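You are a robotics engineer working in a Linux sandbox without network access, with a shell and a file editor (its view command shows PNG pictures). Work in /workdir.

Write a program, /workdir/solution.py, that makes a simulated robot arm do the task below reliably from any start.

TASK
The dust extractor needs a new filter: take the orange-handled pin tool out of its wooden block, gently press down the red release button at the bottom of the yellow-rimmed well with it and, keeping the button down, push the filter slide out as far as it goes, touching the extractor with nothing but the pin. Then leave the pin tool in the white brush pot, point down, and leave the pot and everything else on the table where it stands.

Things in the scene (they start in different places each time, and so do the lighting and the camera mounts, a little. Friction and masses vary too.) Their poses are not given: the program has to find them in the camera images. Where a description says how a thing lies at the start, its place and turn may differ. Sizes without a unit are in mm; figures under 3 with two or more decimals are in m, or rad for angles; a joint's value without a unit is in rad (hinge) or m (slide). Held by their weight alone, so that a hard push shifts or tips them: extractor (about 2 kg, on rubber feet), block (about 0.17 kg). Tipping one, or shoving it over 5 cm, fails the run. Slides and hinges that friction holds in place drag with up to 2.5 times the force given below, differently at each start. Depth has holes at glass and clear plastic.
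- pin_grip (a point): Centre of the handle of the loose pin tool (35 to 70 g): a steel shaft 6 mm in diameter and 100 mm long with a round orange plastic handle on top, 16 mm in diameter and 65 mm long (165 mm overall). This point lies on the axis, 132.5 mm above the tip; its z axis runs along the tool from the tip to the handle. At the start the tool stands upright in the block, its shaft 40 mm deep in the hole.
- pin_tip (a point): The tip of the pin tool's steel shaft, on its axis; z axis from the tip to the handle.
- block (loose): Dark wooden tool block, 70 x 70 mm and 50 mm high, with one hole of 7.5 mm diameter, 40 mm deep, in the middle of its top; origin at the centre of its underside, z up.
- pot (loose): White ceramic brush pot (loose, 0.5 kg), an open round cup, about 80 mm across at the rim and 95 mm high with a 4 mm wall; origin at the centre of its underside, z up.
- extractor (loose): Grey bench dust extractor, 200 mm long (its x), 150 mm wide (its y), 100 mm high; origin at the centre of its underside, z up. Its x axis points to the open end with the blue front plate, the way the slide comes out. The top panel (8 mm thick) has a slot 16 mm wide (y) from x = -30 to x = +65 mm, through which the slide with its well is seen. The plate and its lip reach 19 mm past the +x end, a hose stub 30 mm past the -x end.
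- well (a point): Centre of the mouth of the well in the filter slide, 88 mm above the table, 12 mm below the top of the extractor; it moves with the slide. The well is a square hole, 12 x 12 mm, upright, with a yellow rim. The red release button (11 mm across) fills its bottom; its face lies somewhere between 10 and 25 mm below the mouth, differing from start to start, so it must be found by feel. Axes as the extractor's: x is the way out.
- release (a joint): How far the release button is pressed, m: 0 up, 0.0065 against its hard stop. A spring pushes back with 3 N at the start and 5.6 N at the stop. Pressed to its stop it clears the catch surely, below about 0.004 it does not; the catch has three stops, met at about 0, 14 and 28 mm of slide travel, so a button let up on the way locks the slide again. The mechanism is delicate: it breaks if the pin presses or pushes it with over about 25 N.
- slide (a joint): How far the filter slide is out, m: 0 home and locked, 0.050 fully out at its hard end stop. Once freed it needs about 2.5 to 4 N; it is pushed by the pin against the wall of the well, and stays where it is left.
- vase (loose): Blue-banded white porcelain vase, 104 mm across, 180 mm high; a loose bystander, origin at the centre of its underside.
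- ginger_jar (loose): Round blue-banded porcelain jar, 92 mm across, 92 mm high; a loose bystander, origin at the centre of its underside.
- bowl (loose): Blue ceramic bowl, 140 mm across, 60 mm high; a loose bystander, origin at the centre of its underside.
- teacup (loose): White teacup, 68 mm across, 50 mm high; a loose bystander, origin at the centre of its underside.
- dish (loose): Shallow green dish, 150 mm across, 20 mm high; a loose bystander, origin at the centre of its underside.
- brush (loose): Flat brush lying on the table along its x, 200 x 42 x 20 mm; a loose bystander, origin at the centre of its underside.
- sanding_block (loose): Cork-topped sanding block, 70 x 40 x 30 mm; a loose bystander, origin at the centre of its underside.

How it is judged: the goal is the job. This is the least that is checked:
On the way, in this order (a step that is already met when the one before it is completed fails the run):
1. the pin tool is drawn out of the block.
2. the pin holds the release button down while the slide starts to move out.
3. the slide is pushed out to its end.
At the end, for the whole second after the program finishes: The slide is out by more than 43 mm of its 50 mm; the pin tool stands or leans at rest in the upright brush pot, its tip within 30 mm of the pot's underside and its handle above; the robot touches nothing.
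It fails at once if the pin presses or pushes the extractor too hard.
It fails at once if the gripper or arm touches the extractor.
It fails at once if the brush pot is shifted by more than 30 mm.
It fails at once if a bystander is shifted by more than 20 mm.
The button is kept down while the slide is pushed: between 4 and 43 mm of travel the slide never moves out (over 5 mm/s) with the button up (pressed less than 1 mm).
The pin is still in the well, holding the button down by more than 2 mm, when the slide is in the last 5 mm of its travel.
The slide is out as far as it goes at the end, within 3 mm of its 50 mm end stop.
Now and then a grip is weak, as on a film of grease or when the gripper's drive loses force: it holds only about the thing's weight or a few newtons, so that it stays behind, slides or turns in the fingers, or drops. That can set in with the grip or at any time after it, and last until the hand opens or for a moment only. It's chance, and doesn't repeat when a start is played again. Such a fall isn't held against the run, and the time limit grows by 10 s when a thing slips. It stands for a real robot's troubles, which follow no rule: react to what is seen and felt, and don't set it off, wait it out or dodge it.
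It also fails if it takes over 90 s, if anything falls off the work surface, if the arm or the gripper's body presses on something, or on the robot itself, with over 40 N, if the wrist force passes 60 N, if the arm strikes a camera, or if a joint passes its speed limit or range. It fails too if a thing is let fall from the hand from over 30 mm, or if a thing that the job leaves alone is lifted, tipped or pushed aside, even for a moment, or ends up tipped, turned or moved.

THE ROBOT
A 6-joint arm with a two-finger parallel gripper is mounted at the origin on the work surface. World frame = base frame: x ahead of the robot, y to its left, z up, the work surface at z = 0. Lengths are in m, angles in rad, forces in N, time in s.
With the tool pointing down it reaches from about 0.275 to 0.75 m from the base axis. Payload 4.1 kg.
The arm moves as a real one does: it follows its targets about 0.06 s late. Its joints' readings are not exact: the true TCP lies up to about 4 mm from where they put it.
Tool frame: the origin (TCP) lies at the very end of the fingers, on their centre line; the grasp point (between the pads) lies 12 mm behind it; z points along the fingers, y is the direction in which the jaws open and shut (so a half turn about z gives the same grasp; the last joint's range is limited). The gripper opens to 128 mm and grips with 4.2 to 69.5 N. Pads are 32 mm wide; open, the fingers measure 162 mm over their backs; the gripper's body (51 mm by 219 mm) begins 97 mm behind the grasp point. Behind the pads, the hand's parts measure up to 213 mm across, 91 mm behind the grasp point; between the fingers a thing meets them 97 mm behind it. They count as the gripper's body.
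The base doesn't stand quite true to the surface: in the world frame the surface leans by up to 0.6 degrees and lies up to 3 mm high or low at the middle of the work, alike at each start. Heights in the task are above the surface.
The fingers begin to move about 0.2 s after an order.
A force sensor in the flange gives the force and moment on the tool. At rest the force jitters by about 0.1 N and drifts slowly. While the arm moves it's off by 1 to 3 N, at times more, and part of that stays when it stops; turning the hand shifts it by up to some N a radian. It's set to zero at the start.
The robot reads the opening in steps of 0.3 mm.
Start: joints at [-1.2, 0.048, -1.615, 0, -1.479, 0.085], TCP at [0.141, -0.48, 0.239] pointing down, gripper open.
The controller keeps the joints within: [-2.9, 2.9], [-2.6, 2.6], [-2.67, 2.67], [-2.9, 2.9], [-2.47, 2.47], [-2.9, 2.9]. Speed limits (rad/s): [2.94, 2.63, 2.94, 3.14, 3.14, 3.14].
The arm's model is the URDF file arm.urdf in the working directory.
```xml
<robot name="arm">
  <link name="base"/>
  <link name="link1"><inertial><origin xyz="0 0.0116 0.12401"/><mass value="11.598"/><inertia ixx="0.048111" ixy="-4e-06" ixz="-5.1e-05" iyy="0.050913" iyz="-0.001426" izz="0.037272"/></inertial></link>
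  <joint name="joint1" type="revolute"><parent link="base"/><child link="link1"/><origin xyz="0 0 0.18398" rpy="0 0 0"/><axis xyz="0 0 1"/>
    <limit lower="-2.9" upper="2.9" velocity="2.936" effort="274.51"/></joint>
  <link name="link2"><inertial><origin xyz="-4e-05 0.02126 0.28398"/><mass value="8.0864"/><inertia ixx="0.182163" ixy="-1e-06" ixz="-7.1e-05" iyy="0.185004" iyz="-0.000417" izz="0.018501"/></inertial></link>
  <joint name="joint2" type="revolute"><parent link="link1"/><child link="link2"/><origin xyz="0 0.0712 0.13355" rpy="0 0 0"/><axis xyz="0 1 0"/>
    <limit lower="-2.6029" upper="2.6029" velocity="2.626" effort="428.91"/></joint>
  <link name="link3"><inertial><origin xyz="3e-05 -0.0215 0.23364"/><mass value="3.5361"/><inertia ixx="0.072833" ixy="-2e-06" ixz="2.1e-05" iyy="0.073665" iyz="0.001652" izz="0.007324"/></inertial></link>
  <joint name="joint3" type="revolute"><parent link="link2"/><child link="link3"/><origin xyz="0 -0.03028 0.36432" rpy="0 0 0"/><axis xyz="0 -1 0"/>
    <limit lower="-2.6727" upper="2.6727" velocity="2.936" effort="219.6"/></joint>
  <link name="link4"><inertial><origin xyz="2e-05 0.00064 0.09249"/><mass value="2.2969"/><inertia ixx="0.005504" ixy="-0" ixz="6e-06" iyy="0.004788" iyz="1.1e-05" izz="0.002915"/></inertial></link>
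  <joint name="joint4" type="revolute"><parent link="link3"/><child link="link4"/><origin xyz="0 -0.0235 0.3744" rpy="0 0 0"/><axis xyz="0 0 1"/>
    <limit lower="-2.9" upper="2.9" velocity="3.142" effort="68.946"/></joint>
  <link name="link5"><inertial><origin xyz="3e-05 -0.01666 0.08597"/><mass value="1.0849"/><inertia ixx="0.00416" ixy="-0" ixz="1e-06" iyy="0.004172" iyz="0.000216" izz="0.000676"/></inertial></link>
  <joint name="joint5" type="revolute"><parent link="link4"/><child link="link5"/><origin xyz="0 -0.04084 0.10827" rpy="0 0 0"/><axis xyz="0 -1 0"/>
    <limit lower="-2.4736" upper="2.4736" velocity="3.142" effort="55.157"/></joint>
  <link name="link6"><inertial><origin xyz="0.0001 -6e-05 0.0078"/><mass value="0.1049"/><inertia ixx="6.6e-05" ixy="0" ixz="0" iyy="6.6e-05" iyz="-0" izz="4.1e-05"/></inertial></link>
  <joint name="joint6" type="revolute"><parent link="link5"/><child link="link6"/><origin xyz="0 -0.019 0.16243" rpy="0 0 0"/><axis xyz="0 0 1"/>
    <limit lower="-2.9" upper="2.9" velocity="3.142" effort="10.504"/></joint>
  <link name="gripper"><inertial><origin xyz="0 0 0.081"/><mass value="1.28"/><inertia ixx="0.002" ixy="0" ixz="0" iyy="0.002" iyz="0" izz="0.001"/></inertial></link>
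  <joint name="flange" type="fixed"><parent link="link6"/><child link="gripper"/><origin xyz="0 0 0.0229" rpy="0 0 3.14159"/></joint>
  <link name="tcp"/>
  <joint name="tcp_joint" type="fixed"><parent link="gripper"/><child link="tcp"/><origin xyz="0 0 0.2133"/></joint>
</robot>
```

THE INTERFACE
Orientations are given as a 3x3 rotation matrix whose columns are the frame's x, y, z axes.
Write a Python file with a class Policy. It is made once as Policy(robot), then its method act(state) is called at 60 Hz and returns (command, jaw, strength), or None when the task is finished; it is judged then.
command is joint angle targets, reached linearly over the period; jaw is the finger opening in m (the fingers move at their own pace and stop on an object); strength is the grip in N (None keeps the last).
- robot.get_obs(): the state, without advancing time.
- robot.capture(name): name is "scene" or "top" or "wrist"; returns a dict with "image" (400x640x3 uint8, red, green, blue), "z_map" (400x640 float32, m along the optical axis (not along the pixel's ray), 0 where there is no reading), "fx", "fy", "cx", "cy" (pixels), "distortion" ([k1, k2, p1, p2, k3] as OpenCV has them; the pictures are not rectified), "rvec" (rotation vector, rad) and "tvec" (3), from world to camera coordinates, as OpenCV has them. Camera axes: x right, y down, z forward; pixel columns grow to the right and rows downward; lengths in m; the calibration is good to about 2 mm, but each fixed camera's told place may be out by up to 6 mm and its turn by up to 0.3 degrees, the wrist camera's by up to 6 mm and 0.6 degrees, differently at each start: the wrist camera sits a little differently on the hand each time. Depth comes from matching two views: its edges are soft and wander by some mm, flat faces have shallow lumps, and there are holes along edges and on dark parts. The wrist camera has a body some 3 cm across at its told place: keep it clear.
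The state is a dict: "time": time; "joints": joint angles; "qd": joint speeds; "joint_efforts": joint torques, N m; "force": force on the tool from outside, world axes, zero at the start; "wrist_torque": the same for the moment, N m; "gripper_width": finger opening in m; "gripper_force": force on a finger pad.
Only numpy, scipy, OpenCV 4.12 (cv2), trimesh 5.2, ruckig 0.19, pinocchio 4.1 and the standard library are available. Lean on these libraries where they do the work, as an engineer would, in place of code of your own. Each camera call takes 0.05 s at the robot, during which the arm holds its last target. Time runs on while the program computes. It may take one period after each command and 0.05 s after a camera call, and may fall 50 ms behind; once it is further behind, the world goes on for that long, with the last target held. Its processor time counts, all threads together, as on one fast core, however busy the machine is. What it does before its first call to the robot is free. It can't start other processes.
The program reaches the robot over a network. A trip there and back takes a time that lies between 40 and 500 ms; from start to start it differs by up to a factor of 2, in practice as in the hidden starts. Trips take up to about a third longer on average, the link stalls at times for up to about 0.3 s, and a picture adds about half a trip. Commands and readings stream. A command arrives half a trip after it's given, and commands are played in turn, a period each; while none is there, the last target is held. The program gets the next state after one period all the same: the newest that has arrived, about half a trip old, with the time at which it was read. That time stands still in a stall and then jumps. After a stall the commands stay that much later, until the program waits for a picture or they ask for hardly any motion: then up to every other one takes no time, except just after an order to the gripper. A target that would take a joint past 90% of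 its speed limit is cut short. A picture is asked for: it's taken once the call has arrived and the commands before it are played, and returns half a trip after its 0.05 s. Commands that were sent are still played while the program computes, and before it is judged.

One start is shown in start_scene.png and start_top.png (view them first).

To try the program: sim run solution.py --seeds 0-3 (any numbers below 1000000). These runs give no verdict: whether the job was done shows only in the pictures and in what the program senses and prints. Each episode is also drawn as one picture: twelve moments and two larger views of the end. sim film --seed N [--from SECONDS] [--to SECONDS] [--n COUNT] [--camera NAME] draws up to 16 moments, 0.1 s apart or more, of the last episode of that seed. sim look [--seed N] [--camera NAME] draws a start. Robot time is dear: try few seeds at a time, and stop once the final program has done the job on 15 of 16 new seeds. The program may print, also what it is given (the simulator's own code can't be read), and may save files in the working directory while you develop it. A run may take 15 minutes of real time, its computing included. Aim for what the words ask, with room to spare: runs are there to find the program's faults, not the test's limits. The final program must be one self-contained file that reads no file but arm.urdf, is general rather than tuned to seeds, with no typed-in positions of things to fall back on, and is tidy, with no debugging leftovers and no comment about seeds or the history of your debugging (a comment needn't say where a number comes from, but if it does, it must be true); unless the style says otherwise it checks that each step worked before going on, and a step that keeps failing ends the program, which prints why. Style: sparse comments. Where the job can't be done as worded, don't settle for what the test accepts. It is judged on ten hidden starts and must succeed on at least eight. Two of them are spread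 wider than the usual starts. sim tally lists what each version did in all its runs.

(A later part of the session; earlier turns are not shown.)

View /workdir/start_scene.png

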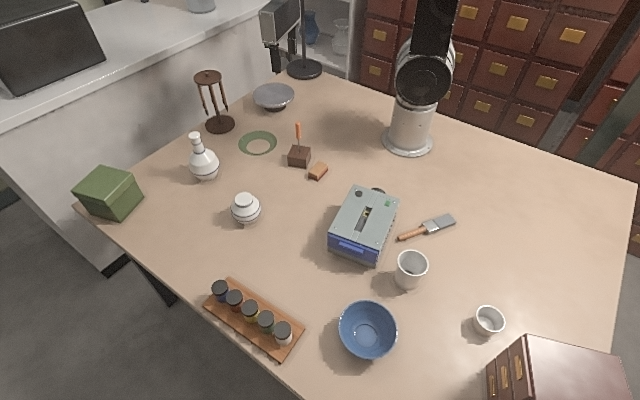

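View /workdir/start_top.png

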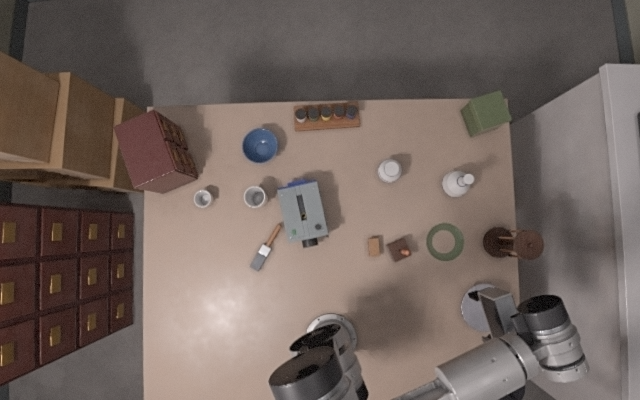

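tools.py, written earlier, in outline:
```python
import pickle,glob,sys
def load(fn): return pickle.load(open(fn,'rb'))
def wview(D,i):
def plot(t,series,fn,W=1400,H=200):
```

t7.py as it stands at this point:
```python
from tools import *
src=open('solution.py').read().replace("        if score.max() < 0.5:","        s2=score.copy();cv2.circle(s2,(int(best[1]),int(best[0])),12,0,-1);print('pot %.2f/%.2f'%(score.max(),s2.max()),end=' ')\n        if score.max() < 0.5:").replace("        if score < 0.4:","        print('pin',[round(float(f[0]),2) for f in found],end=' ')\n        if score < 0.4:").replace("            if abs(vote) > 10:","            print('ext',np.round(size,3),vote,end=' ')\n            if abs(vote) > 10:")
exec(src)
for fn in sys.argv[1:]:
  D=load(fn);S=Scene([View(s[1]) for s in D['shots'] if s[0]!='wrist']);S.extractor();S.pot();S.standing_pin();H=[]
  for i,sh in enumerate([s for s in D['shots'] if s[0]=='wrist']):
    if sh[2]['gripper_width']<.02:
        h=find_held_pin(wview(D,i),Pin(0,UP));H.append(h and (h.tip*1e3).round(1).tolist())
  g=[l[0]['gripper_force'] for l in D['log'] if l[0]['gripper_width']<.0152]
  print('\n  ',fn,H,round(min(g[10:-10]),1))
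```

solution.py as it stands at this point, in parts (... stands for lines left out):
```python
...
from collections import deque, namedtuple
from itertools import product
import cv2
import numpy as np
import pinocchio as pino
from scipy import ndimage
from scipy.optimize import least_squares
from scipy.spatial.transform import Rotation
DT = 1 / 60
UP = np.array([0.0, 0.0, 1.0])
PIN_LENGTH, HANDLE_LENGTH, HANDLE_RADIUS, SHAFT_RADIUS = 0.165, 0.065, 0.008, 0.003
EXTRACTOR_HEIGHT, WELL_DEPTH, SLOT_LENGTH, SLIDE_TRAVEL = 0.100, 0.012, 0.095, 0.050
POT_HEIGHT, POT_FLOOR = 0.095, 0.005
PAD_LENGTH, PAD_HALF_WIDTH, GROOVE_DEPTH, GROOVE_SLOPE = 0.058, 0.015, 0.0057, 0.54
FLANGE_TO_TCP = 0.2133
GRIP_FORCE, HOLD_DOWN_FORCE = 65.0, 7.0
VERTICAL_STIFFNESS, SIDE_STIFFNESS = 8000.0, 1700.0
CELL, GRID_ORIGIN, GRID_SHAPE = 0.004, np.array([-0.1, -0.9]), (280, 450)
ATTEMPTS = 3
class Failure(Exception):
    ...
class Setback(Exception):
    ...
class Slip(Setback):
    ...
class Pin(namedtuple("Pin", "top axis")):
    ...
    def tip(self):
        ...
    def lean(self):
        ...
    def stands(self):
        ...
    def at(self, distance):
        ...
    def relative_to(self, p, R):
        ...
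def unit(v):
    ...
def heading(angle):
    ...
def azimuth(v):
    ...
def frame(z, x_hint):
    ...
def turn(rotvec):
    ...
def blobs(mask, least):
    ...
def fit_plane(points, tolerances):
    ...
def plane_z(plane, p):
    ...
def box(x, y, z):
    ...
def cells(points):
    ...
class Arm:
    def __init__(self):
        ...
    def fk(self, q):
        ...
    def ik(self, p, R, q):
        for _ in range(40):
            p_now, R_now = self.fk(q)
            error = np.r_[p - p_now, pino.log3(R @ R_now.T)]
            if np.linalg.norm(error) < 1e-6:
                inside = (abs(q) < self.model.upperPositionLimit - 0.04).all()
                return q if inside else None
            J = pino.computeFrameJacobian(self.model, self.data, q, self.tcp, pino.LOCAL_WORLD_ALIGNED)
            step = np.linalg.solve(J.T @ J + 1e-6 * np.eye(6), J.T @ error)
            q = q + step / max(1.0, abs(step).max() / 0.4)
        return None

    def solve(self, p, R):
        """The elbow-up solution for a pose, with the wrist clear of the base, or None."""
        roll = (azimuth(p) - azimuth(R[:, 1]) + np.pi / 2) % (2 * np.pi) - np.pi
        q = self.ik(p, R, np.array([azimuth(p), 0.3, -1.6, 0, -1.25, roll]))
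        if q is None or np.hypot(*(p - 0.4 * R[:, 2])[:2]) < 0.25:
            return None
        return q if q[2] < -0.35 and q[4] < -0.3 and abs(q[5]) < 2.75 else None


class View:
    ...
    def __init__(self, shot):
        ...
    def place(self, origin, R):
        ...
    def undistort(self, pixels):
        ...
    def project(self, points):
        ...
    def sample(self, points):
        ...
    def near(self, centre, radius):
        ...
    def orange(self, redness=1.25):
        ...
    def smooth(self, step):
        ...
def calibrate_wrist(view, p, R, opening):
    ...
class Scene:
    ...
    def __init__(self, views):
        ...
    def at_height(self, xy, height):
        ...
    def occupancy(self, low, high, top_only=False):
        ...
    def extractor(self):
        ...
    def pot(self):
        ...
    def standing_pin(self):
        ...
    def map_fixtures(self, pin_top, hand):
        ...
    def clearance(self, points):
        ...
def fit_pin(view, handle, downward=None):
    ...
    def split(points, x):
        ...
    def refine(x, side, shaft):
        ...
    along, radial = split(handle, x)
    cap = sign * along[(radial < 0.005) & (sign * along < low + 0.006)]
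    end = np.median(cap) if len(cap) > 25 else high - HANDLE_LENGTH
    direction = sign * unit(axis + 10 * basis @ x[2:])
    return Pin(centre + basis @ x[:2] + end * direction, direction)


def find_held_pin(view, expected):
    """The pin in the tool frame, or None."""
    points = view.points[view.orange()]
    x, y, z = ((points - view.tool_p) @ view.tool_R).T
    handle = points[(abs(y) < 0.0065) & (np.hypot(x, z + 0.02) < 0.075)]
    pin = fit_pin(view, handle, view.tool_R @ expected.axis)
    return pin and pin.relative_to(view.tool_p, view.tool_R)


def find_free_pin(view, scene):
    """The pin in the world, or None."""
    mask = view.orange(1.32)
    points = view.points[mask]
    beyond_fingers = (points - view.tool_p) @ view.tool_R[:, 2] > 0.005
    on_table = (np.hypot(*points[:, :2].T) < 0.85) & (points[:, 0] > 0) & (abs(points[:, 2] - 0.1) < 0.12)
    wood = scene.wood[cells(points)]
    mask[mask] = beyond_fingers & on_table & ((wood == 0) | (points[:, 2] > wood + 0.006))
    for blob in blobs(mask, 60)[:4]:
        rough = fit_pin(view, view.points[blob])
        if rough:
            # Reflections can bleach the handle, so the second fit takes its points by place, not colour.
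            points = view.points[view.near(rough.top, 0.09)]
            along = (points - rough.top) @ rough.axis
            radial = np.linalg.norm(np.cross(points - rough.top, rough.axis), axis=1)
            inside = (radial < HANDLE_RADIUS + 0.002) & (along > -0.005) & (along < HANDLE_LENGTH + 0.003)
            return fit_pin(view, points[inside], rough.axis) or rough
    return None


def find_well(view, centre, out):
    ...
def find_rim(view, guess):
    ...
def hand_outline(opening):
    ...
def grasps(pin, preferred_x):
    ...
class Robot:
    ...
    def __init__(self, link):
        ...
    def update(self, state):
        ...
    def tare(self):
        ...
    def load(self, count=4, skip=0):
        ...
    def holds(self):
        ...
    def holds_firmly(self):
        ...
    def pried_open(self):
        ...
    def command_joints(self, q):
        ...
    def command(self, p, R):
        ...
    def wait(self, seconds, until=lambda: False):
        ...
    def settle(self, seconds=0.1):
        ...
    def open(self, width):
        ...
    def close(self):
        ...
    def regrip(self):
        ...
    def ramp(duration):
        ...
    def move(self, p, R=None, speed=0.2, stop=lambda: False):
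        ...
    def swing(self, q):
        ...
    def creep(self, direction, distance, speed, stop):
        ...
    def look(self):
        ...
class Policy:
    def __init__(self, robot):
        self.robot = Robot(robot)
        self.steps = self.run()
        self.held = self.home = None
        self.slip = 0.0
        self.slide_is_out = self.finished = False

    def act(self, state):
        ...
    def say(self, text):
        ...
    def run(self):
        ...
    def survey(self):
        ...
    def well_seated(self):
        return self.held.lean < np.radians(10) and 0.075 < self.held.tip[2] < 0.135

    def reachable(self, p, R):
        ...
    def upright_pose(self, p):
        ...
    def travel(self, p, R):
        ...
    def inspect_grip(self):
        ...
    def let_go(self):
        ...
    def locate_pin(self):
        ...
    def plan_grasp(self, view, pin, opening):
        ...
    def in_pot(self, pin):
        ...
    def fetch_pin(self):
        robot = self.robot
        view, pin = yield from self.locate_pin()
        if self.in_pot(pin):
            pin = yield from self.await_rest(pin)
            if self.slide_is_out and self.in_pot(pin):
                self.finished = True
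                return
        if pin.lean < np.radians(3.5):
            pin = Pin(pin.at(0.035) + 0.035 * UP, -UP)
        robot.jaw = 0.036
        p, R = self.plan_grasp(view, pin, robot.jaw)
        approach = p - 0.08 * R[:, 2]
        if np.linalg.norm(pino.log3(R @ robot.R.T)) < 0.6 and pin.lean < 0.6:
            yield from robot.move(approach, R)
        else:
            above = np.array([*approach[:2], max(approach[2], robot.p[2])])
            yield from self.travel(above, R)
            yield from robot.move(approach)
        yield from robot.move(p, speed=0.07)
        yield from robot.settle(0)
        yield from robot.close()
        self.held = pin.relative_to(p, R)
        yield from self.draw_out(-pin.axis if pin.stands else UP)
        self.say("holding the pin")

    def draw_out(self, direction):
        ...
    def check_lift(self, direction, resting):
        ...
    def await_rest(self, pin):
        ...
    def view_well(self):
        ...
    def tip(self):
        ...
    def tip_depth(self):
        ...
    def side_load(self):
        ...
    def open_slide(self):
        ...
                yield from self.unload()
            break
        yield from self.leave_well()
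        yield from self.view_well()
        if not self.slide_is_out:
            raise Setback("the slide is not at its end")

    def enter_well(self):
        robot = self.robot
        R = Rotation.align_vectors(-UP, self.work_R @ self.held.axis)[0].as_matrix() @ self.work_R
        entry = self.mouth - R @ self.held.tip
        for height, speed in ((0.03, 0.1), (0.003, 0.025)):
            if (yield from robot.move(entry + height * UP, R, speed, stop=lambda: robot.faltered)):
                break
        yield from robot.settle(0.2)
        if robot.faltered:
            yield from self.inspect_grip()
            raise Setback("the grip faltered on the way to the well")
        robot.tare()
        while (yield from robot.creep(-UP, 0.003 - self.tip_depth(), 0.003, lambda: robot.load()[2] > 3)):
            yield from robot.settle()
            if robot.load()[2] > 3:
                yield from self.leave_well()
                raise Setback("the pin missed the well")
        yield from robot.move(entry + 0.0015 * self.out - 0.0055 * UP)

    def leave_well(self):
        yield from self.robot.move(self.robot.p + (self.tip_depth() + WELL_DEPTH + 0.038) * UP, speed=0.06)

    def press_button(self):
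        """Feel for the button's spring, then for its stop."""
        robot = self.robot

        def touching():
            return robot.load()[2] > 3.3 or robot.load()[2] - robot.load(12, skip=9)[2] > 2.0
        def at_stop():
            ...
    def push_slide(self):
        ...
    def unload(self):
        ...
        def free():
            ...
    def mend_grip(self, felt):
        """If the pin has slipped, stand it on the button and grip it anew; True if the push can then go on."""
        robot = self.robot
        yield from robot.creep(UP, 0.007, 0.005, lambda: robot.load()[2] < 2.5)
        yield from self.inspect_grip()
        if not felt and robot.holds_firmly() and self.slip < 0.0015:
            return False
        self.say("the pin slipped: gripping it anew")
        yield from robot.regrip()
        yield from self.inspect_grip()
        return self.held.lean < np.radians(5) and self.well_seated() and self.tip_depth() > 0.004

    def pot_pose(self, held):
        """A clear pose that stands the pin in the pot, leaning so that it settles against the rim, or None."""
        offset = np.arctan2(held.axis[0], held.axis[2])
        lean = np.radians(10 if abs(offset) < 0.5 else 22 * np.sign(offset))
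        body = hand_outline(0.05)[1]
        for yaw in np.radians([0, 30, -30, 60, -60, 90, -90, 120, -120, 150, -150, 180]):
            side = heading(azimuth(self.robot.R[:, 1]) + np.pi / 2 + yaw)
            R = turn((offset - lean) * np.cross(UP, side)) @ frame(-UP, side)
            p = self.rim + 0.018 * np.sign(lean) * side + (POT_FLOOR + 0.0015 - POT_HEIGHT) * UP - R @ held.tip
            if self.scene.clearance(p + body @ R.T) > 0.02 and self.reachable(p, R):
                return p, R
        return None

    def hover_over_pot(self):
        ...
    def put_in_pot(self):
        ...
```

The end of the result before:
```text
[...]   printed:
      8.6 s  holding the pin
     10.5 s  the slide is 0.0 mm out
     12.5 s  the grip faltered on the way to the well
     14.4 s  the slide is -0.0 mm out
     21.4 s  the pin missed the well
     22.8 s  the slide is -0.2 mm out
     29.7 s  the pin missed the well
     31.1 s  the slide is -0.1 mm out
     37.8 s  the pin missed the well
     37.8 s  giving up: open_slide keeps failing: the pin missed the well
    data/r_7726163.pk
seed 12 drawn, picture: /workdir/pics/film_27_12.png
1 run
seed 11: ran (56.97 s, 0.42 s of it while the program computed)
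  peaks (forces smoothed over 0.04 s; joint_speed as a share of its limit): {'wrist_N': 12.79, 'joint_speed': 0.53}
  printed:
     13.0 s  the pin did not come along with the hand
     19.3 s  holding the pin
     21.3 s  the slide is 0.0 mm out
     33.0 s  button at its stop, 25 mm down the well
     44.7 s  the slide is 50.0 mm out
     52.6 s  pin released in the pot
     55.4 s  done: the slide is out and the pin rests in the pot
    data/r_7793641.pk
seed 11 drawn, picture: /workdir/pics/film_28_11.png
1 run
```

```bash
cd /workdir; python -c "
from tools import *
D=load('data/r_7726163.pk');trace(D,9,24);I=[]
for i in range(2,8):
    v=wview(D,i);h=find_held_pin(v,Pin(0,UP));print(h,h and h.tip);I.append(cv2.resize(v.rgb[140:320,260:420,::-1].astype('u1'),None,fx=2.5,fy=2.5))
cv2.imwrite('m.png',np.vstack([np.hstack(I[:3]),np.hstack(I[3:])]))"
```

View /workdir/m2.png

View /workdir/m.png

```text
Pin(top=array([-0.0006,  0.    , -0.0581]), axis=array([ 0.007 , -0.0088,  0.9999])) [ 0.0006 -0.0014  0.1069]
Pin(top=array([-0.0006,  0.0001, -0.0581]), axis=array([ 0.0091, -0.0091,  0.9999])) [ 0.0009 -0.0014  0.1069]
Pin(top=array([ 0.0122, -0.0007, -0.0338]), axis=array([-0.1035,  0.023 ,  0.9944])) [-0.0049  0.0031  0.1303]
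Pin(top=array([ 0.0117, -0.0002, -0.0339]), axis=array([-0.0128, -0.0371,  0.9992])) [ 0.0096 -0.0063  0.131 ]
Pin(top=array([ 0.0119, -0.0002, -0.034 ]), axis=array([-0.0267, -0.03  ,  0.9992])) [ 0.0075 -0.0051  0.1309]
Pin(top=array([ 0.0117, -0.0002, -0.0342]), axis=array([-0.0109, -0.0263,  0.9996])) [ 0.0099 -0.0045  0.1308]
```

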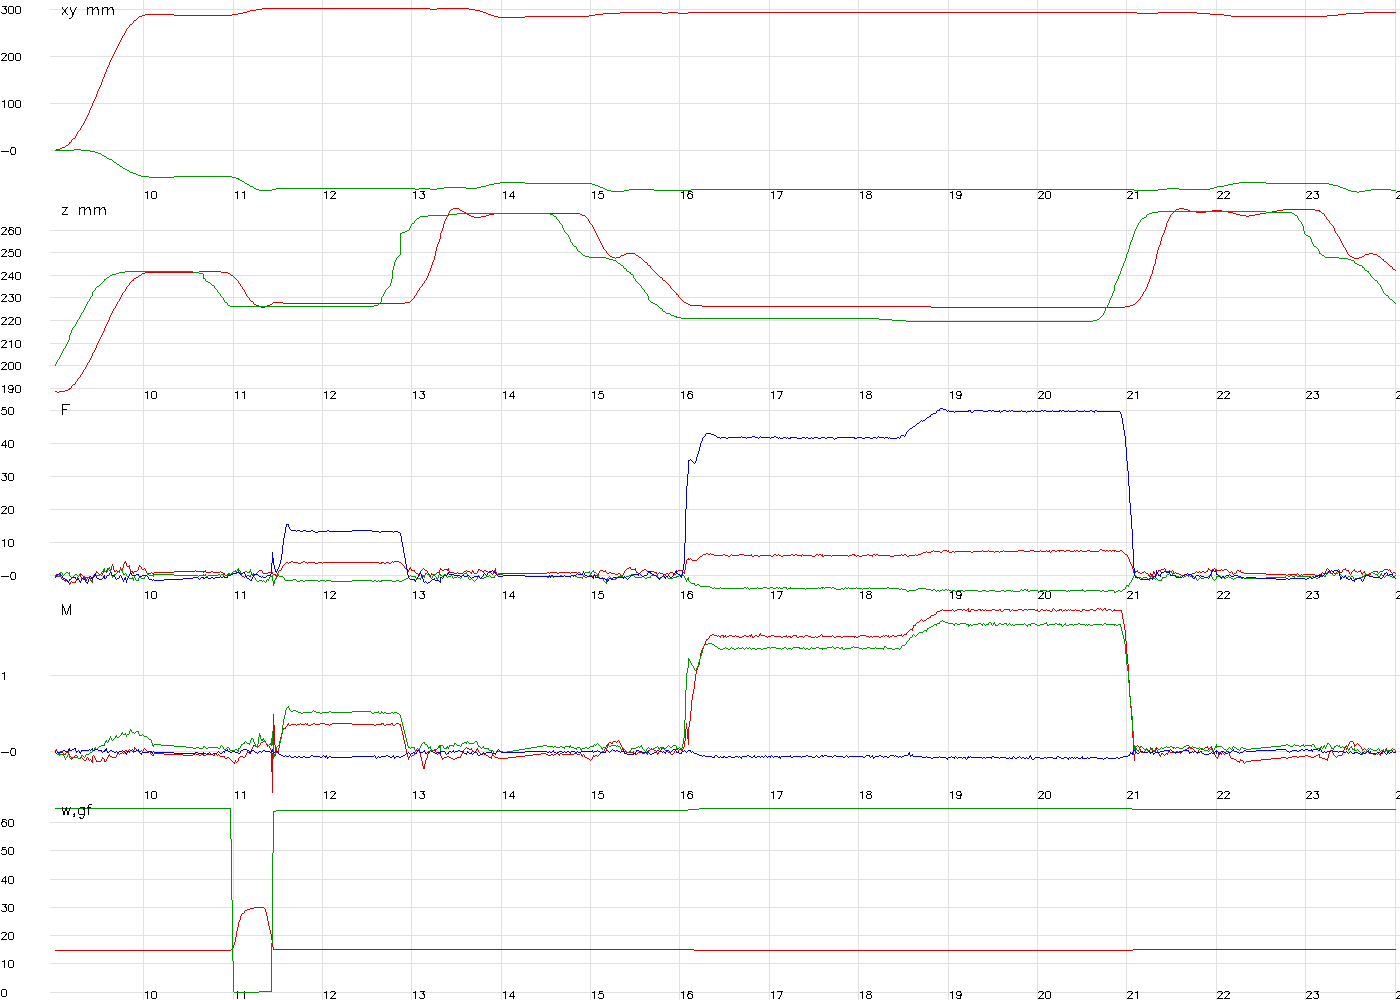

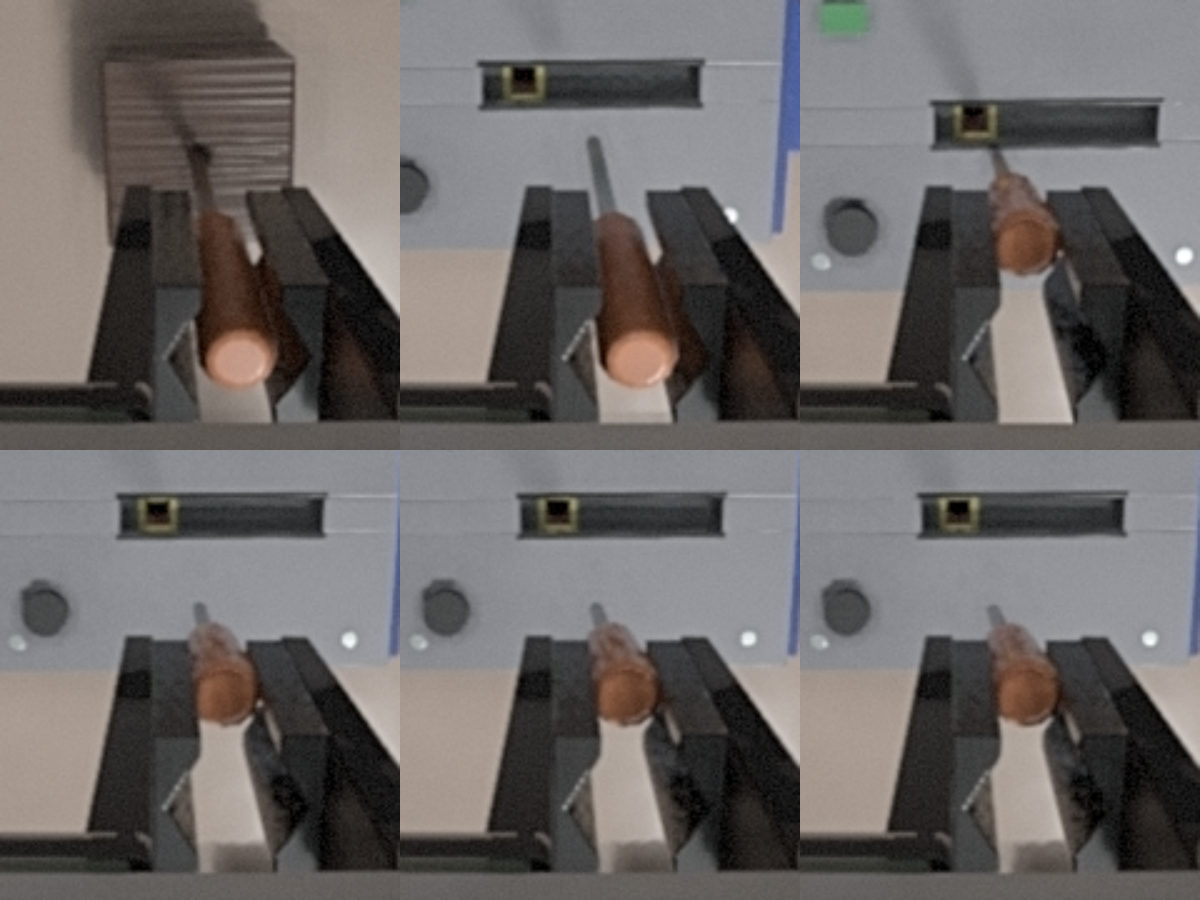

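```bash
cd /workdir; python - <<'E'
def rep(s,a,b):
    assert s.count(a)==1,(s.count(a),a); return s.replace(a,b)
s=open('p1.py').read()
a=s.index("def find_held_pin");b=s.index("def find_free_pin")
s=s[:a]+'''def refit_pin(view, pin, points):
    """Reflections can bleach the handle, so fit again to points chosen by place, not colour."""
    along = (points - pin.top) @ pin.axis
    radial = np.linalg.norm(np.cross(points - pin.top, pin.axis), axis=1)
    inside = (radial < HANDLE_RADIUS + 0.002) & (along > -0.005) & (along < HANDLE_LENGTH + 0.003)
    return fit_pin(view, points[inside], pin.axis) or pin


def find_held_pin(view, expected):
    """The pin in the tool frame, or None."""
    near = view.near(view.tool_p, 0.08)
    points = view.points[near]
    x, y, z = ((points - view.tool_p) @ view.tool_R).T
    between = (abs(y) < 0.0062) & (np.hypot(x, z + 0.02) < 0.075)
    pin = fit_pin(view, points[between & view.orange()[near]], view.tool_R @ expected.axis)
    return pin and refit_pin(view, pin, points[between]).relative_to(view.tool_p, view.tool_R)


'''+s[b:]
a=s.index("        rough = fit_pin");b=s.index("    return None\n\n\ndef find_well")
s=s[:a]+'''        pin = fit_pin(view, view.points[blob])
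        if pin:
            return refit_pin(view, pin, view.points[view.near(pin.top, 0.09)])
'''+s[b:]
open('p1.py','w').write(s)
s=open('p2.py').read()
a=s.index("    def enter_well");b=s.index("    def leave_well")
s=s[:a]+'''    def enter_well(self):
        """Lower the tip into the well, feeling the way past the top panel and the mouth."""
        robot = self.robot
        R = Rotation.align_vectors(-UP, self.work_R @ self.held.axis)[0].as_matrix() @ self.work_R
        entry = self.mouth - R @ self.held.tip
        for height, speed in ((0.03, 0.04), (WELL_DEPTH + 0.002, 0.02)):
            if (yield from robot.move(entry + height * UP, R, speed, stop=lambda: robot.faltered)):
                break
        yield from robot.settle(0.2)
        if robot.faltered:
            yield from self.inspect_grip()
            raise Setback("the grip faltered on the way to the well")
        robot.tare()
        for level, next_stop in ((-WELL_DEPTH, entry + 0.002 * UP), (0, entry + 0.0015 * self.out - 0.0055 * UP)):
            while (yield from robot.creep(-UP, level + 0.0035 - self.tip_depth(), 0.0035, lambda: robot.load()[2] > 3)):
                yield from robot.settle()
                if robot.load()[2] > 3:
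                    yield from self.leave_well()
                    self.hold_is_doubtful = True
                    raise Setback("the pin missed the well")
            yield from robot.move(next_stop, speed=0.012)

'''+s[b:]
s=rep(s,"return self.held.lean < np.radians(10) and 0.075 < self.held.tip[2] < 0.135",'''straight = self.held.lean < np.radians(6) and abs(self.held.top[0]) < 0.008
        return straight and 0.075 < self.held.tip[2] < 0.13 and not self.hold_is_doubtful''')
s=rep(s,"self.slide_is_out = self.finished = False","self.slide_is_out = self.finished = self.hold_is_doubtful = False")
s=rep(s,'''        self.held = pin.relative_to(p, R)
''','''        self.held, self.hold_is_doubtful = pin.relative_to(p, R), False
''')
s=rep(s,"p = self.rim + 0.018 * np.sign(lean) * side","p = self.rim + off_centre * np.sign(lean) * side")
s=rep(s,'''        body = hand_outline(0.05)[1]
''','''        off_centre = 0.016 if self.slide_is_out or abs(offset) > 0.5 else 0.008
        body = hand_outline(0.05)[1]
''')
s=rep(s,"return self.held.lean < np.radians(5) and self.well_seated() and self.tip_depth() > 0.004","return self.well_seated() and self.tip_depth() > 0.004")
open('p2.py','w').write(s)
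E
cat p1.py p2.py > solution.py; python -c "
from tools import *
D=load('data/r_7726163.pk')
for i in range(2,8):
    v=wview(D,i);h=find_held_pin(v,Pin(0,UP));print(h,h and h.tip)"; python t7.py data/r_73*.pk data/r_7613*.pk data/r_72[05]*| grep data;  . ./inj.sh; inj drop 'is 0.0' 0.0 12
```

```text
Pin(top=array([-0.0006,  0.0001, -0.0581]), axis=array([ 0.0068, -0.0094,  0.9999])) [ 0.0006 -0.0015  0.1069]
Pin(top=array([-0.0006,  0.0001, -0.0581]), axis=array([ 0.0085, -0.0096,  0.9999])) [ 0.0008 -0.0015  0.1068]
Pin(top=array([ 0.0128, -0.0008, -0.0337]), axis=array([-0.1525,  0.0139,  0.9882])) [-0.0124  0.0015  0.1294]
Pin(top=array([ 0.0128, -0.0006, -0.0337]), axis=array([-0.1502,  0.0152,  0.9885])) [-0.012   0.0019  0.1294]
Pin(top=array([ 0.013 , -0.0006, -0.0338]), axis=array([-0.1529,  0.0076,  0.9882])) [-0.0123  0.0007  0.1293]
Pin(top=array([ 0.0132, -0.0004, -0.0339]), axis=array([-0.1579, -0.0024,  0.9875])) [-0.0129 -0.0007  0.129 ]
   data/r_7301475.pk [[-0.3, 0.3, 107.3], [-0.6, 0.3, 107.4], [0.0, 0.3, 107.3], [-0.2, 0.4, 107.4]] 64.9
   data/r_7344429.pk [[0.5, -1.4, 107.4], [0.6, -1.8, 107.4], [0.9, -1.8, 107.3], [0.7, -1.5, 107.3]] 65.0
   data/r_7344488.pk [[-0.4, 0.3, 107.1], [-0.8, 0.3, 107.1], [-0.4, 0.4, 107.1], [-0.2, 1.2, 107.1]] 64.9
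   data/r_7346999.pk [[-0.7, 0.3, 107.1], [-0.7, -0.3, 107.1], [-0.7, -0.3, 107.1], [-0.6, 0.1, 107.2]] 64.9
   data/r_7347817.pk [[1.1, -0.7, 107.0], [1.0, -0.5, 107.1], [1.1, -0.9, 107.1], [0.8, -0.6, 107.1]] 64.9
   data/r_7613324.pk [[-0.1, -0.1, 107.2], [-0.3, -0.1, 107.8], [-0.5, 0.0, 107.8], [-0.3, 0.3, 109.6], [-0.4, 0.8, 102.8], [-0.6, 0.6, 104.5], [-0.5, 0.6, 104.5], [-0.4, 0.7, 104.5]] 36.5
   data/r_7208125.pk [[-0.5, 0.7, 107.3], [-0.6, 1.0, 107.3], [-0.4, 3.7, 105.9], [-0.1, 3.2, 106.7], [-0.3, 2.6, 106.7], [-0.1, 2.5, 106.7]] 64.7
   data/r_7252380.pk [[0.4, -1.9, 107.5], [0.2, -1.7, 107.4], [0.1, -2.1, 107.9], [0.3, -1.4, 107.6], [0.4, -1.6, 107.7], [0.2, -1.5, 107.6]] 65.0
seed 12: ran (73.82 s, 0.86 s of it while the program computed)
  peaks (forces smoothed over 0.04 s; joint_speed as a share of its limit): {'wrist_N': 15.53, 'joint_speed': 0.68}
  printed:
      8.5 s  holding the pin
     10.4 s  the slide is 0.0 mm out
     12.6 s  the grip faltered on the way to the well
     21.7 s  pin released in the pot
     31.1 s  holding the pin
     33.1 s  the slide is -0.2 mm out
     48.1 s  button at its stop, 31 mm down the well
     60.8 s  the slide is 50.1 mm out
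     68.8 s  pin released in the pot
     72.2 s  done: the slide is out and the pin rests in the pot
    data/r_7933424.pk
seed 12 drawn, picture: /workdir/pics/film_29_12.png
1 run
```

```bash
cd /workdir; . ./inj.sh; inj drop 'holding the pin' 0.0 13; inj drop 'is 5' 0.6 14; sed -n '/^def hand_outline/,$p' solution.py
```

```text
seed 13: ran (29.22 s, 0.97 s of it while the program computed)
  peaks (forces smoothed over 0.04 s; joint_speed as a share of its limit): {'wrist_N': 4.5, 'joint_speed': 0.59}
  printed:
      8.8 s  holding the pin
     10.8 s  the pin is no longer in the hand
     15.4 s  found no clear grasp on the pin
     19.4 s  found no clear grasp on the pin
     23.6 s  found no clear grasp on the pin
     27.6 s  found no clear grasp on the pin
     27.6 s  giving up: fetch_pin keeps failing: found no clear grasp on the pin
    data/r_7978390.pk
seed 13 drawn, picture: /workdir/pics/film_30_13.png
1 run
seed 14: stopped at 90.00 s: out of time (90.0 s, 0.78 s of it while the program computed)
  peaks (forces smoothed over 0.04 s; joint_speed as a share of its limit): {'wrist_N': 13.07, 'joint_speed': 0.7}
  printed:
      8.7 s  holding the pin
     10.7 s  the slide is 0.0 mm out
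     24.4 s  button at its stop, 27 mm down the well
     36.4 s  the slide is 50.1 mm out
     38.4 s  the pin is no longer in the hand
     49.0 s  holding the pin
     57.1 s  pin released in the pot
     67.5 s  cannot find the pin
     74.9 s  cannot find the pin
     82.4 s  cannot find the pin
    data/r_8085709.pk
seed 14 drawn, picture: /workdir/pics/film_31_14.png
1 run
def hand_outline(opening):
    """Points on the fingers, the gripper's body, the camera and the wrist, in the tool frame."""
    reach = opening / 2 + 0.017
    return (box((-0.016, 0.016, 2), (-reach, reach, 5), (-0.09, 0, 4)),
            np.vstack([box((-0.028, 0.028, 3), (-0.11, 0.11, 9), (-0.2, -0.103, 3)),
                       box((0.05, 0.095, 3), (-0.035, 0.005, 2), (-0.21, -0.175, 2)),
                       box((-0.06, 0.06, 5), (-0.06, 0.06, 5), (-0.44, -0.22, 6))]))


def grasps(pin, preferred_x):
    """Candidate grasps (p, R), best first: along the handle if the pin stands, across it if it lies."""
    if pin.stands:
        for depth in (0.058, 0.051, 0.044, 0.037):
            for yaw in np.radians([0, 30, -30, 60, -60, 90, -90, 135, -135, 180]):
                yield pin.at(depth), frame(pin.axis, turn(yaw * UP) @ preferred_x)
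        return
    forward = heading(azimuth(pin.axis))
    for tilt, half_turn in product(np.radians([30, 15, 42, 0, -18]), (1, -1)):
        R = frame(np.sin(tilt) * forward - np.cos(tilt) * UP, forward)
        for bite, depth in product((0.010, 0.007, 0.0055, 0.004, 0.003), (0.036, 0.026, 0.016)):
            yield pin.at(depth) + R @ [0.009 * np.sign(tilt), 0, bite], R * [half_turn, half_turn, 1]


class Robot:
    """Motion and sensing; the methods that take time are generators that yield once per period."""

    def __init__(self, link):
        self.link, self.arm = link, Arm()
        self.jaw = 0.128
        self.q = self.mount = None
        self.readings = deque(maxlen=60)
        self.was_firm = self.faltered = False

    def update(self, state):
        self.state = state
        self.faltered |= self.was_firm and not self.holds_firmly()
        self.was_firm = self.holds_firmly()
        if self.q is None:
            self.command_joints(np.array(state["joints"]))
        if not self.readings or state["time"] > self.time:
            self.time = state["time"]
            self.position = self.arm.fk(state["joints"])[0]
            self.readings.append(np.r_[state["force"], state["wrist_torque"]])

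    def tare(self):
        self.zero = np.mean(list(self.readings)[-12:], 0)

    def load(self, count=4, skip=0):
        """Mean force and moment since the last tare."""
        readings = list(self.readings)
        return np.mean(readings[-count - skip:len(readings) - skip], 0) - self.zero

    def holds(self):
        return 0.009 < self.state["gripper_width"] < 0.03

    def holds_firmly(self):
        return self.holds() and self.state["gripper_force"] > GRIP_FORCE / 2 and not self.pried_open()

    def pried_open(self):
        return self.state["gripper_width"] > 2 * HANDLE_RADIUS + 0.0004

    def command_joints(self, q):
        self.q = q
        self.p, self.R = self.arm.fk(q)

    def command(self, p, R):
        q = self.arm.ik(p, R, self.q)
        if q is None or abs(q - self.q).max() > 2.6 * DT:
            raise Failure("a pose is out of the arm's reach")
        self.command_joints(q)

    def wait(self, seconds, until=lambda: False):
        end = self.time + seconds
        while self.time < end and not until():
            yield

    def settle(self, seconds=0.1):
        """Wait until the readings show the arm at rest on its target."""
        yield from self.wait(0.3)
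        yield from self.wait(1.5, lambda: np.linalg.norm(self.position - self.p) < 0.003
                             and abs(self.state["qd"]).max() < 0.005)
        yield from self.wait(seconds)

    def open(self, width):
        self.jaw = width
        yield from self.wait(2.0, lambda: self.state["gripper_width"] > width - 0.003)

    def close(self):
        self.jaw = 0.0
        yield from self.wait(1.5, lambda: self.state["gripper_force"] > GRIP_FORCE / 2)
        yield from self.wait(0.1)

    def regrip(self):
        """Open and shut too briefly for a standing pin to topple."""
        self.jaw = 0.04
        for _ in range(12):
            yield
        self.jaw = 0.0
        yield from self.wait(1.0, lambda: self.state["gripper_width"] > 0.025)
        yield from self.wait(0.25)
        yield from self.close()

    @staticmethod
    def ramp(duration):
        steps = int(duration / DT) + 1
        t = np.arange(1, steps + 1) / steps
        return t - np.sin(2 * np.pi * t) / (2 * np.pi)

    def move(self, p, R=None, speed=0.2, stop=lambda: False):
        p0, R0 = self.p, self.R
        spin = np.zeros(3) if R is None else pino.log3(R @ R0.T)
        length, angle = np.linalg.norm(p - p0), np.linalg.norm(spin)
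        for s in self.ramp(max(length / speed, 1.9 * length ** (1 / 3), 1.3 * np.sqrt(angle))):
            self.command(p0 + s * (p - p0), pino.exp3(s * spin) @ R0)
            yield
            if stop():
                return True
        return False

    def swing(self, q):
        q0 = self.q
        angle = abs((q - q0) * [1.3, 1.5, 1.2, 1, 1, 0.9]).max()
        for s in self.ramp(max(angle, 1.5 * angle ** (1 / 3))):
            self.command_joints(q0 + s * (q - q0))
            yield

    def creep(self, direction, distance, speed, stop):
        """Advance until stop() holds (True) or the distance is covered (False), slowing when readings lag."""
        start, seen_start, progress = self.p, self.position, 0.0
        while progress < distance:
            lagging = progress - (self.position - seen_start) @ direction > 0.45 * speed + 0.0005
            progress = min(distance, progress + speed * DT * (0.25 if lagging else 1))
            self.command(start + progress * direction, self.R)
            yield
            if stop():
                return True
        return False

    def look(self):
        for _ in range(15):
            yield
        self.faltered = False
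        view = View(self.link.capture("wrist"))
        self.update(self.link.get_obs())
        if self.mount is None:
            p, R = self.arm.fk(self.state["joints"])
            self.told_mount = (view.origin - p) @ R, R.T @ view.R
            self.mount = calibrate_wrist(view, p, R, self.state["gripper_width"])
        view.tool_R = view.R @ self.told_mount[1].T
        view.tool_p = view.origin - view.tool_R @ self.told_mount[0]
        view.place(view.tool_p + view.tool_R @ self.mount[0], view.tool_R @ self.mount[1])
        return view


class Policy:
    def __init__(self, robot):
        self.robot = Robot(robot)
        self.steps = self.run()
        self.held = self.home = None
        self.slip = 0.0
        self.slide_is_out = self.finished = self.hold_is_doubtful = False

    def act(self, state):
        self.robot.update(state)
        if self.held and self.robot.holds():
            self.last_seen = self.robot.position
        try:
            next(self.steps)
        except StopIteration:
            return None
        except Failure as failure:
            self.say(f"giving up: {failure}")
            return None
        return self.robot.q, self.robot.jaw, GRIP_FORCE

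    def say(self, text):
        print(f"{self.robot.time:5.1f} s  {text}")

    def run(self):
        yield from self.survey()
        setbacks = {}
        while not self.finished:
            if not self.held:
                step = self.fetch_pin
            elif self.slide_is_out or not self.well_seated():
                step = self.put_in_pot
            else:
                step = self.open_slide
            try:
                yield from step()
            except Setback as setback:
                self.say(setback)
                setbacks[step] = setbacks.get(step, 0) + 1
                if setbacks[step] > ATTEMPTS:
                    raise Failure(f"{step.__name__} keeps failing: {setback}")
        self.say("done: the slide is out and the pin rests in the pot")

    def survey(self):
        robot = self.robot
        yield from robot.look()
        self.scene = Scene([View(robot.link.capture(name)) for name in ("top", "scene")])
        self.lid, self.out = self.scene.extractor()
        self.mouth = self.lid - 0.01 * self.out - WELL_DEPTH * UP
        self.rim = self.scene.pot()
        self.last_seen = self.scene.standing_pin()
        self.scene.map_fixtures(self.last_seen, robot.p)
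        self.expected_top = self.last_seen
        # The jaws close along the slide's way, so that they bear the push squarely.
        across = np.cross(UP, self.out)
        self.work_R = frame(-UP, across if across @ self.lid > 0 else -across)

    def well_seated(self):
        straight = self.held.lean < np.radians(6) and abs(self.held.top[0]) < 0.008
        return straight and 0.075 < self.held.tip[2] < 0.13 and not self.hold_is_doubtful

    def reachable(self, p, R):
        return all(self.robot.arm.solve(at, R) is not None for at in (p, p + 0.13 * UP, p - 0.1 * R[:, 2]))

    def upright_pose(self, p):
        """A reachable downward orientation at p, as near as may be to the one used at the well."""
        for yaw in np.radians([0, 45, -45, 90, -90]):
            R = turn(yaw * UP) @ self.work_R
            if self.robot.arm.solve(p, R) is not None:
                return R
        raise Setback("the place is out of the arm's reach")

    def travel(self, p, R):
        """Go to a pose over the top of everything on the way."""
        robot = self.robot
        outline = list(hand_outline(robot.state["gripper_width"]))
        if self.held:
            outline.append(self.held.at(np.linspace(0, PIN_LENGTH, 6)[:, None]))
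        outline = np.vstack(outline)
        for lift in np.arange(0, 0.25, 0.02):
            height = min(robot.p[2], p[2]) + lift
            ends = [np.array([*end[:2], max(end[2], height)]) for end in (robot.p, p)]
            q0, q1 = robot.arm.ik(ends[0], robot.R, robot.q), robot.arm.solve(ends[1], R)
            if q0 is None or q1 is None:
                continue
            poses = [robot.arm.fk(q) for q in np.linspace(q0, q1, 20)]
            if min(self.scene.clearance(at + outline @ turned.T) for at, turned in poses) > 0.018:
                break
        else:
            raise Setback("found no clear way for the hand")
        if ends[0][2] > robot.p[2] + 1e-4:
            yield from robot.move(ends[0])
        yield from robot.swing(q1)
        if ends[1][2] > p[2] + 1e-4:
            yield from robot.move(p)

    def inspect_grip(self):
        """Take a picture and measure how the pin sits in the hand."""
        view = yield from self.robot.look()
        if not self.robot.holds():
            self.held = self.expected_top = None
            raise Setback("the pin is no longer in the hand")
        pin = find_held_pin(view, self.held)
        self.slip = np.linalg.norm(pin.tip - self.held.tip) if pin else np.inf
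        self.held = pin or self.held
        return view

    def let_go(self):
        """Open the hand on the supported pin and back away from it."""
        robot = self.robot
        self.expected_top = robot.p + robot.R @ self.held.top
        self.held = None
        yield from robot.open(0.05)
        yield from robot.wait(0.3)
        yield from robot.move(robot.p - 0.1 * robot.R[:, 2])

    def locate_pin(self):
        """Find the loose pin, searching round the place where it was last held if need be."""
        robot = self.robot
        yield from robot.open(0.07)
        spots = [] if self.expected_top is None else [self.expected_top + 0.04 * UP]
        spots += [np.array([*self.last_seen[:2], 0.32]) + shift * self.work_R[:, 0] for shift in (0, 0.2, -0.2)]
        self.expected_top = None
        for spot in spots:
            for last_look in (False, True):
                reach = np.hypot(*spot[:2])
                spot = np.array([*spot[:2] * np.clip(reach, 0.3, 0.72) / reach, spot[2]])
                R = self.upright_pose(spot)
                spot[2] += max(0, 0.025 - self.scene.clearance(spot + np.vstack(hand_outline(0.07)) @ R.T))
                yield from self.travel(spot, R)
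                view = yield from robot.look()
                pin = find_free_pin(view, self.scene)
                if not pin:
                    break
                spot = pin.top + 0.04 * UP if pin.stands else pin.at(0.04) - 0.06 * R[:, 0] + 0.13 * UP
                if last_look or np.linalg.norm(spot - robot.p) < 0.09:
                    return view, pin
        raise Setback("cannot find the pin")

    def plan_grasp(self, view, pin, opening):
        points = view.points[view.near(pin.top, 0.13) & view.smooth(0.02)]
        along = np.clip((points - pin.top) @ pin.axis, 0, PIN_LENGTH)
        points = points[np.linalg.norm(points - pin.at(along[:, None]), axis=1) > 0.012]
        points = points[(points - view.tool_p) @ view.tool_R[:, 2] > 0.01]
        points = points[points[:, 2] > pin.top[2] - 0.1]
        near_extractor = np.linalg.norm((pin.top - self.lid)[:2]) < 0.17 and pin.top[2] > 0.08
        margin = 0.003 if near_extractor else 0.0015
        body = hand_outline(opening)[1]
        for p, R in grasps(pin, self.robot.R[:, 0]):
            if self.scene.clearance(p + body @ R.T) < 0.008:
                continue
            x, y, z = ((points - p) @ R).T
            hits = (abs(x) < 0.016 + margin) & (abs(y) < opening / 2 + 0.023) & (z < margin) & (z > -0.11)
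            if hits.sum() <= 4 and self.reachable(p, R) and (pin.stands or self.pot_pose(pin.relative_to(p, R))):
                return p, R
        raise Setback("found no clear grasp on the pin")

    def in_pot(self, pin):
        floor = self.rim - POT_HEIGHT * UP
        return np.linalg.norm((pin.tip - floor)[:2]) < 0.04 and pin.tip[2] < floor[2] + 0.025 and pin.axis[2] < -0.7

    def fetch_pin(self):
        robot = self.robot
        view, pin = yield from self.locate_pin()
        if self.in_pot(pin):
            pin = yield from self.await_rest(pin)
            if self.slide_is_out and self.in_pot(pin):
                self.finished = True
                return
        if pin.lean < np.radians(3.5):
            pin = Pin(pin.at(0.035) + 0.035 * UP, -UP)
        robot.jaw = 0.036
        p, R = self.plan_grasp(view, pin, robot.jaw)
        approach = p - 0.08 * R[:, 2]
        if np.linalg.norm(pino.log3(R @ robot.R.T)) < 0.6 and pin.lean < 0.6:
            yield from robot.move(approach, R)
        else:
            above = np.array([*approach[:2], max(approach[2], robot.p[2])])
            yield from self.travel(above, R)
            yield from robot.move(approach)
        yield from robot.move(p, speed=0.07)
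        yield from robot.settle(0)
        yield from robot.close()
        self.held, self.hold_is_doubtful = pin.relative_to(p, R), False
        yield from self.draw_out(-pin.axis if pin.stands else UP)
        self.say("holding the pin")

    def draw_out(self, direction):
        """Lift a little, make sure the pin comes along, then lift it clear."""
        robot = self.robot
        start, resting = robot.p, self.tip()
        yield from robot.move(start + 0.02 * direction, speed=0.04)
        yield from self.check_lift(direction, resting)
        for _ in range(ATTEMPTS):
            if not (yield from robot.move(start + 0.075 * direction, speed=0.08, stop=lambda: not robot.holds_firmly())):
                break
            yield from self.check_lift(direction, resting)
        shortfall = 0.025 - self.scene.clearance(self.tip()[None])
        if shortfall > 0:
            yield from robot.move(robot.p + shortfall * UP)

    def check_lift(self, direction, resting):
        """If the grip is weak or the pin stays behind, set it down again for a new grip."""
        robot = self.robot
        yield from self.inspect_grip()
        risen = (self.tip() - resting) @ direction
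        if robot.holds_firmly() and (risen > 0.012 or self.slip < 0.008):
            return
        yield from robot.move(robot.p - max(risen - 0.001, 0) * direction, speed=0.04,
                              stop=lambda: risen > 0.012 and robot.holds_firmly())
        yield from self.inspect_grip()
        if (self.tip() - resting) @ direction < 0.02:
            yield from self.let_go()
            raise Setback("the pin did not come along with the hand")
        if not robot.holds_firmly():
            yield from robot.regrip()

    def await_rest(self, pin):
        for _ in range(8):
            yield from self.robot.wait(0.3)
            before, pin = pin, find_free_pin((yield from self.robot.look()), self.scene) or pin
            if pin is not before and np.linalg.norm(pin.top - before.top) < 0.001:
                return pin
        raise Setback("the pin does not come to rest")

    def view_well(self):
        """Hover beside the slot, so that the pin does not hide it, and measure the well."""
        offset = [-0.02, -self.robot.mount[0][1], -self.held.tip[2] - WELL_DEPTH - 0.038]
        yield from self.travel(self.mouth + self.work_R @ offset, self.work_R)
        view = yield from self.inspect_grip()
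        mouth, out, place = find_well(view, self.lid, self.out)
        if np.linalg.norm(mouth - self.mouth) > (0.015 if self.home else 0.03):
            raise Setback("the well is not where it should be")
        self.mouth, self.out, self.home = mouth, out, self.home or (mouth, place)
        # The well's own shift is the finer measure; its place in the slot still holds if the extractor moved.
        travel = min((mouth - self.home[0]) @ out, place - self.home[1] + 0.0015)
        self.remaining = SLIDE_TRAVEL - travel
        self.slide_is_out = self.remaining < 0.0015
        self.say(f"the slide is {1000 * travel:.1f} mm out")

    def tip(self):
        return self.robot.p + self.robot.R @ self.held.tip

    def tip_depth(self):
        return self.mouth[2] - self.tip()[2]

    def side_load(self):
        """The slide's push back on the tip, from the wrist moment, which is much steadier than the force."""
        return self.robot.load()[3:] @ np.cross(UP, self.out) / (FLANGE_TO_TCP + self.held.tip[2])

    def open_slide(self):
        yield from self.view_well()
        if self.slide_is_out or not self.well_seated():
            return
        yield from self.enter_well()
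        for _ in range(ATTEMPTS):
            try:
                yield from self.press_button()
                yield from self.push_slide()
            except Setback as setback:
                self.say(setback)
                yield from self.unload()
                if (yield from self.mend_grip(felt=isinstance(setback, Slip))):
                    continue
            else:
                yield from self.unload()
            break
        yield from self.leave_well()
        yield from self.view_well()
        if not self.slide_is_out:
            raise Setback("the slide is not at its end")

    def enter_well(self):
        """Lower the tip into the well, feeling the way past the top panel and the mouth."""
        robot = self.robot
        R = Rotation.align_vectors(-UP, self.work_R @ self.held.axis)[0].as_matrix() @ self.work_R
        entry = self.mouth - R @ self.held.tip
        for height, speed in ((0.03, 0.04), (WELL_DEPTH + 0.002, 0.02)):
            if (yield from robot.move(entry + height * UP, R, speed, stop=lambda: robot.faltered)):
                break
        yield from robot.settle(0.2)
        if robot.faltered:
            yield from self.inspect_grip()
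            raise Setback("the grip faltered on the way to the well")
        robot.tare()
        for level, next_stop in ((-WELL_DEPTH, entry + 0.002 * UP), (0, entry + 0.0015 * self.out - 0.0055 * UP)):
            while (yield from robot.creep(-UP, level + 0.0035 - self.tip_depth(), 0.0035, lambda: robot.load()[2] > 3)):
                yield from robot.settle()
                if robot.load()[2] > 3:
                    yield from self.leave_well()
                    self.hold_is_doubtful = True
                    raise Setback("the pin missed the well")
            yield from robot.move(next_stop, speed=0.012)

    def leave_well(self):
        yield from self.robot.move(self.robot.p + (self.tip_depth() + WELL_DEPTH + 0.038) * UP, speed=0.06)

    def press_button(self):
        """Feel for the button's spring, then for its stop."""
        robot = self.robot

        def touching():
            return robot.load()[2] > 3.3 or robot.load()[2] - robot.load(12, skip=9)[2] > 2.0

        def at_stop():
            return robot.load()[2] > HOLD_DOWN_FORCE + 1 or not robot.holds_firmly()

        while True:
            if not (yield from robot.creep(-UP, 0.03 - self.tip_depth(), 0.004, touching)):
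                raise Setback("felt no button")
            yield from robot.creep(-UP, robot.p[2] - robot.position[2] + 0.005, 0.003, at_stop)
            if robot.load(12)[2] > 2.2:
                break
        if not (yield from robot.creep(-UP, 0.007, 0.0012, at_stop)) or not robot.holds_firmly():
            raise Setback("the button did not reach its stop")
        yield from robot.settle()
        excess = max(robot.load(6)[2] - HOLD_DOWN_FORCE, 0)
        yield from robot.move(robot.p + min(excess / VERTICAL_STIFFNESS, 0.002) * UP)
        self.say(f"button at its stop, {1000 * self.tip_depth():.0f} mm down the well")

    def push_slide(self):
        """Push until the side load rises well over the slide's drag, regulating the force on the button."""
        robot = self.robot
        start, seen_start, remaining = robot.p, robot.position, self.remaining
        progress, lift, drag = 0.0, 0.0, []
        while self.side_load() < (min(np.median(drag) + 3.5, 14) if len(drag) > 20 else 12):
            down = robot.load(10)[2]
            if not robot.holds_firmly() or len(drag) > 20 and self.side_load() < 0.35 * np.median(drag):
                raise Slip("the grip gave way")
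            if down < 3.5:
                raise Setback("lost the pressure on the button")
            if down > 17 or progress > remaining + 0.02:
                raise Setback("the slide does not behave as it should")
            speed = 0.010 if 0.008 < progress < remaining + 0.002 else 0.004
            seen = (robot.position - seen_start) @ self.out
            if seen > 0.008:
                drag.append(self.side_load())
            progress += speed * DT * (0.25 if progress - seen > 0.006 else 1)
            lift = np.clip(lift + 1.2e-4 * (down - HOLD_DOWN_FORCE) * DT, -0.0008, 0.0015)
            robot.command(start + progress * self.out + lift * UP, robot.R)
            yield
        if progress < remaining - 0.003:
            raise Setback("the slide is caught")

    def unload(self):
        """Back off the well's wall, and note how far the well has come."""
        robot = self.robot

        def free():
            return self.side_load() < 2.5 and not robot.pried_open()

        back = np.clip(self.side_load(), 0, 12) / SIDE_STIFFNESS
        yield from robot.move(robot.p - back * self.out + 0.0005 * UP, speed=0.005)
        yield from robot.wait(0.4, free)
        if not free():
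            yield from robot.creep(-self.out, 0.008, 0.006, free)
        moved = (self.tip() - self.mouth) @ self.out
        self.mouth = self.mouth + moved * self.out
        self.remaining -= moved

    def mend_grip(self, felt):
        """If the pin has slipped, stand it on the button and grip it anew; True if the push can then go on."""
        robot = self.robot
        yield from robot.creep(UP, 0.007, 0.005, lambda: robot.load()[2] < 2.5)
        yield from self.inspect_grip()
        if not felt and robot.holds_firmly() and self.slip < 0.0015:
            return False
        self.say("the pin slipped: gripping it anew")
        yield from robot.regrip()
        yield from self.inspect_grip()
        return self.well_seated() and self.tip_depth() > 0.004

    def pot_pose(self, held):
        """A clear pose that stands the pin in the pot, leaning so that it settles against the rim, or None."""
        offset = np.arctan2(held.axis[0], held.axis[2])
        lean = np.radians(10 if abs(offset) < 0.5 else 22 * np.sign(offset))
        off_centre = 0.016 if self.slide_is_out or abs(offset) > 0.5 else 0.008
        body = hand_outline(0.05)[1]
        for yaw in np.radians([0, 30, -30, 60, -60, 90, -90, 120, -120, 150, -150, 180]):
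            side = heading(azimuth(self.robot.R[:, 1]) + np.pi / 2 + yaw)
            R = turn((offset - lean) * np.cross(UP, side)) @ frame(-UP, side)
            p = self.rim + off_centre * np.sign(lean) * side + (POT_FLOOR + 0.0015 - POT_HEIGHT) * UP - R @ held.tip
            if self.scene.clearance(p + body @ R.T) > 0.02 and self.reachable(p, R):
                return p, R
        return None

    def hover_over_pot(self):
        pose = self.pot_pose(self.held)
        if not pose:
            raise Setback("found no clear way into the pot")
        yield from self.travel(pose[0] + 0.125 * UP, pose[1])
        return pose[0]

    def put_in_pot(self):
        robot = self.robot
        yield from self.hover_over_pot()
        view = yield from self.inspect_grip()
        self.rim = find_rim(view, self.rim)
        p = yield from self.hover_over_pot()
        goal = p + robot.R @ self.held.tip + 0.008 * UP
        while (yield from robot.move(robot.p + goal - self.tip(), speed=0.08, stop=lambda: robot.faltered)):
            yield from self.inspect_grip()
        yield from robot.settle(0.2)
        robot.tare()
        yield from robot.creep(-UP, 0.008, 0.006, lambda: robot.load()[2] > 2.5)
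        yield from robot.settle(0)
        yield from self.let_go()
        self.say("pin released in the pot")
```

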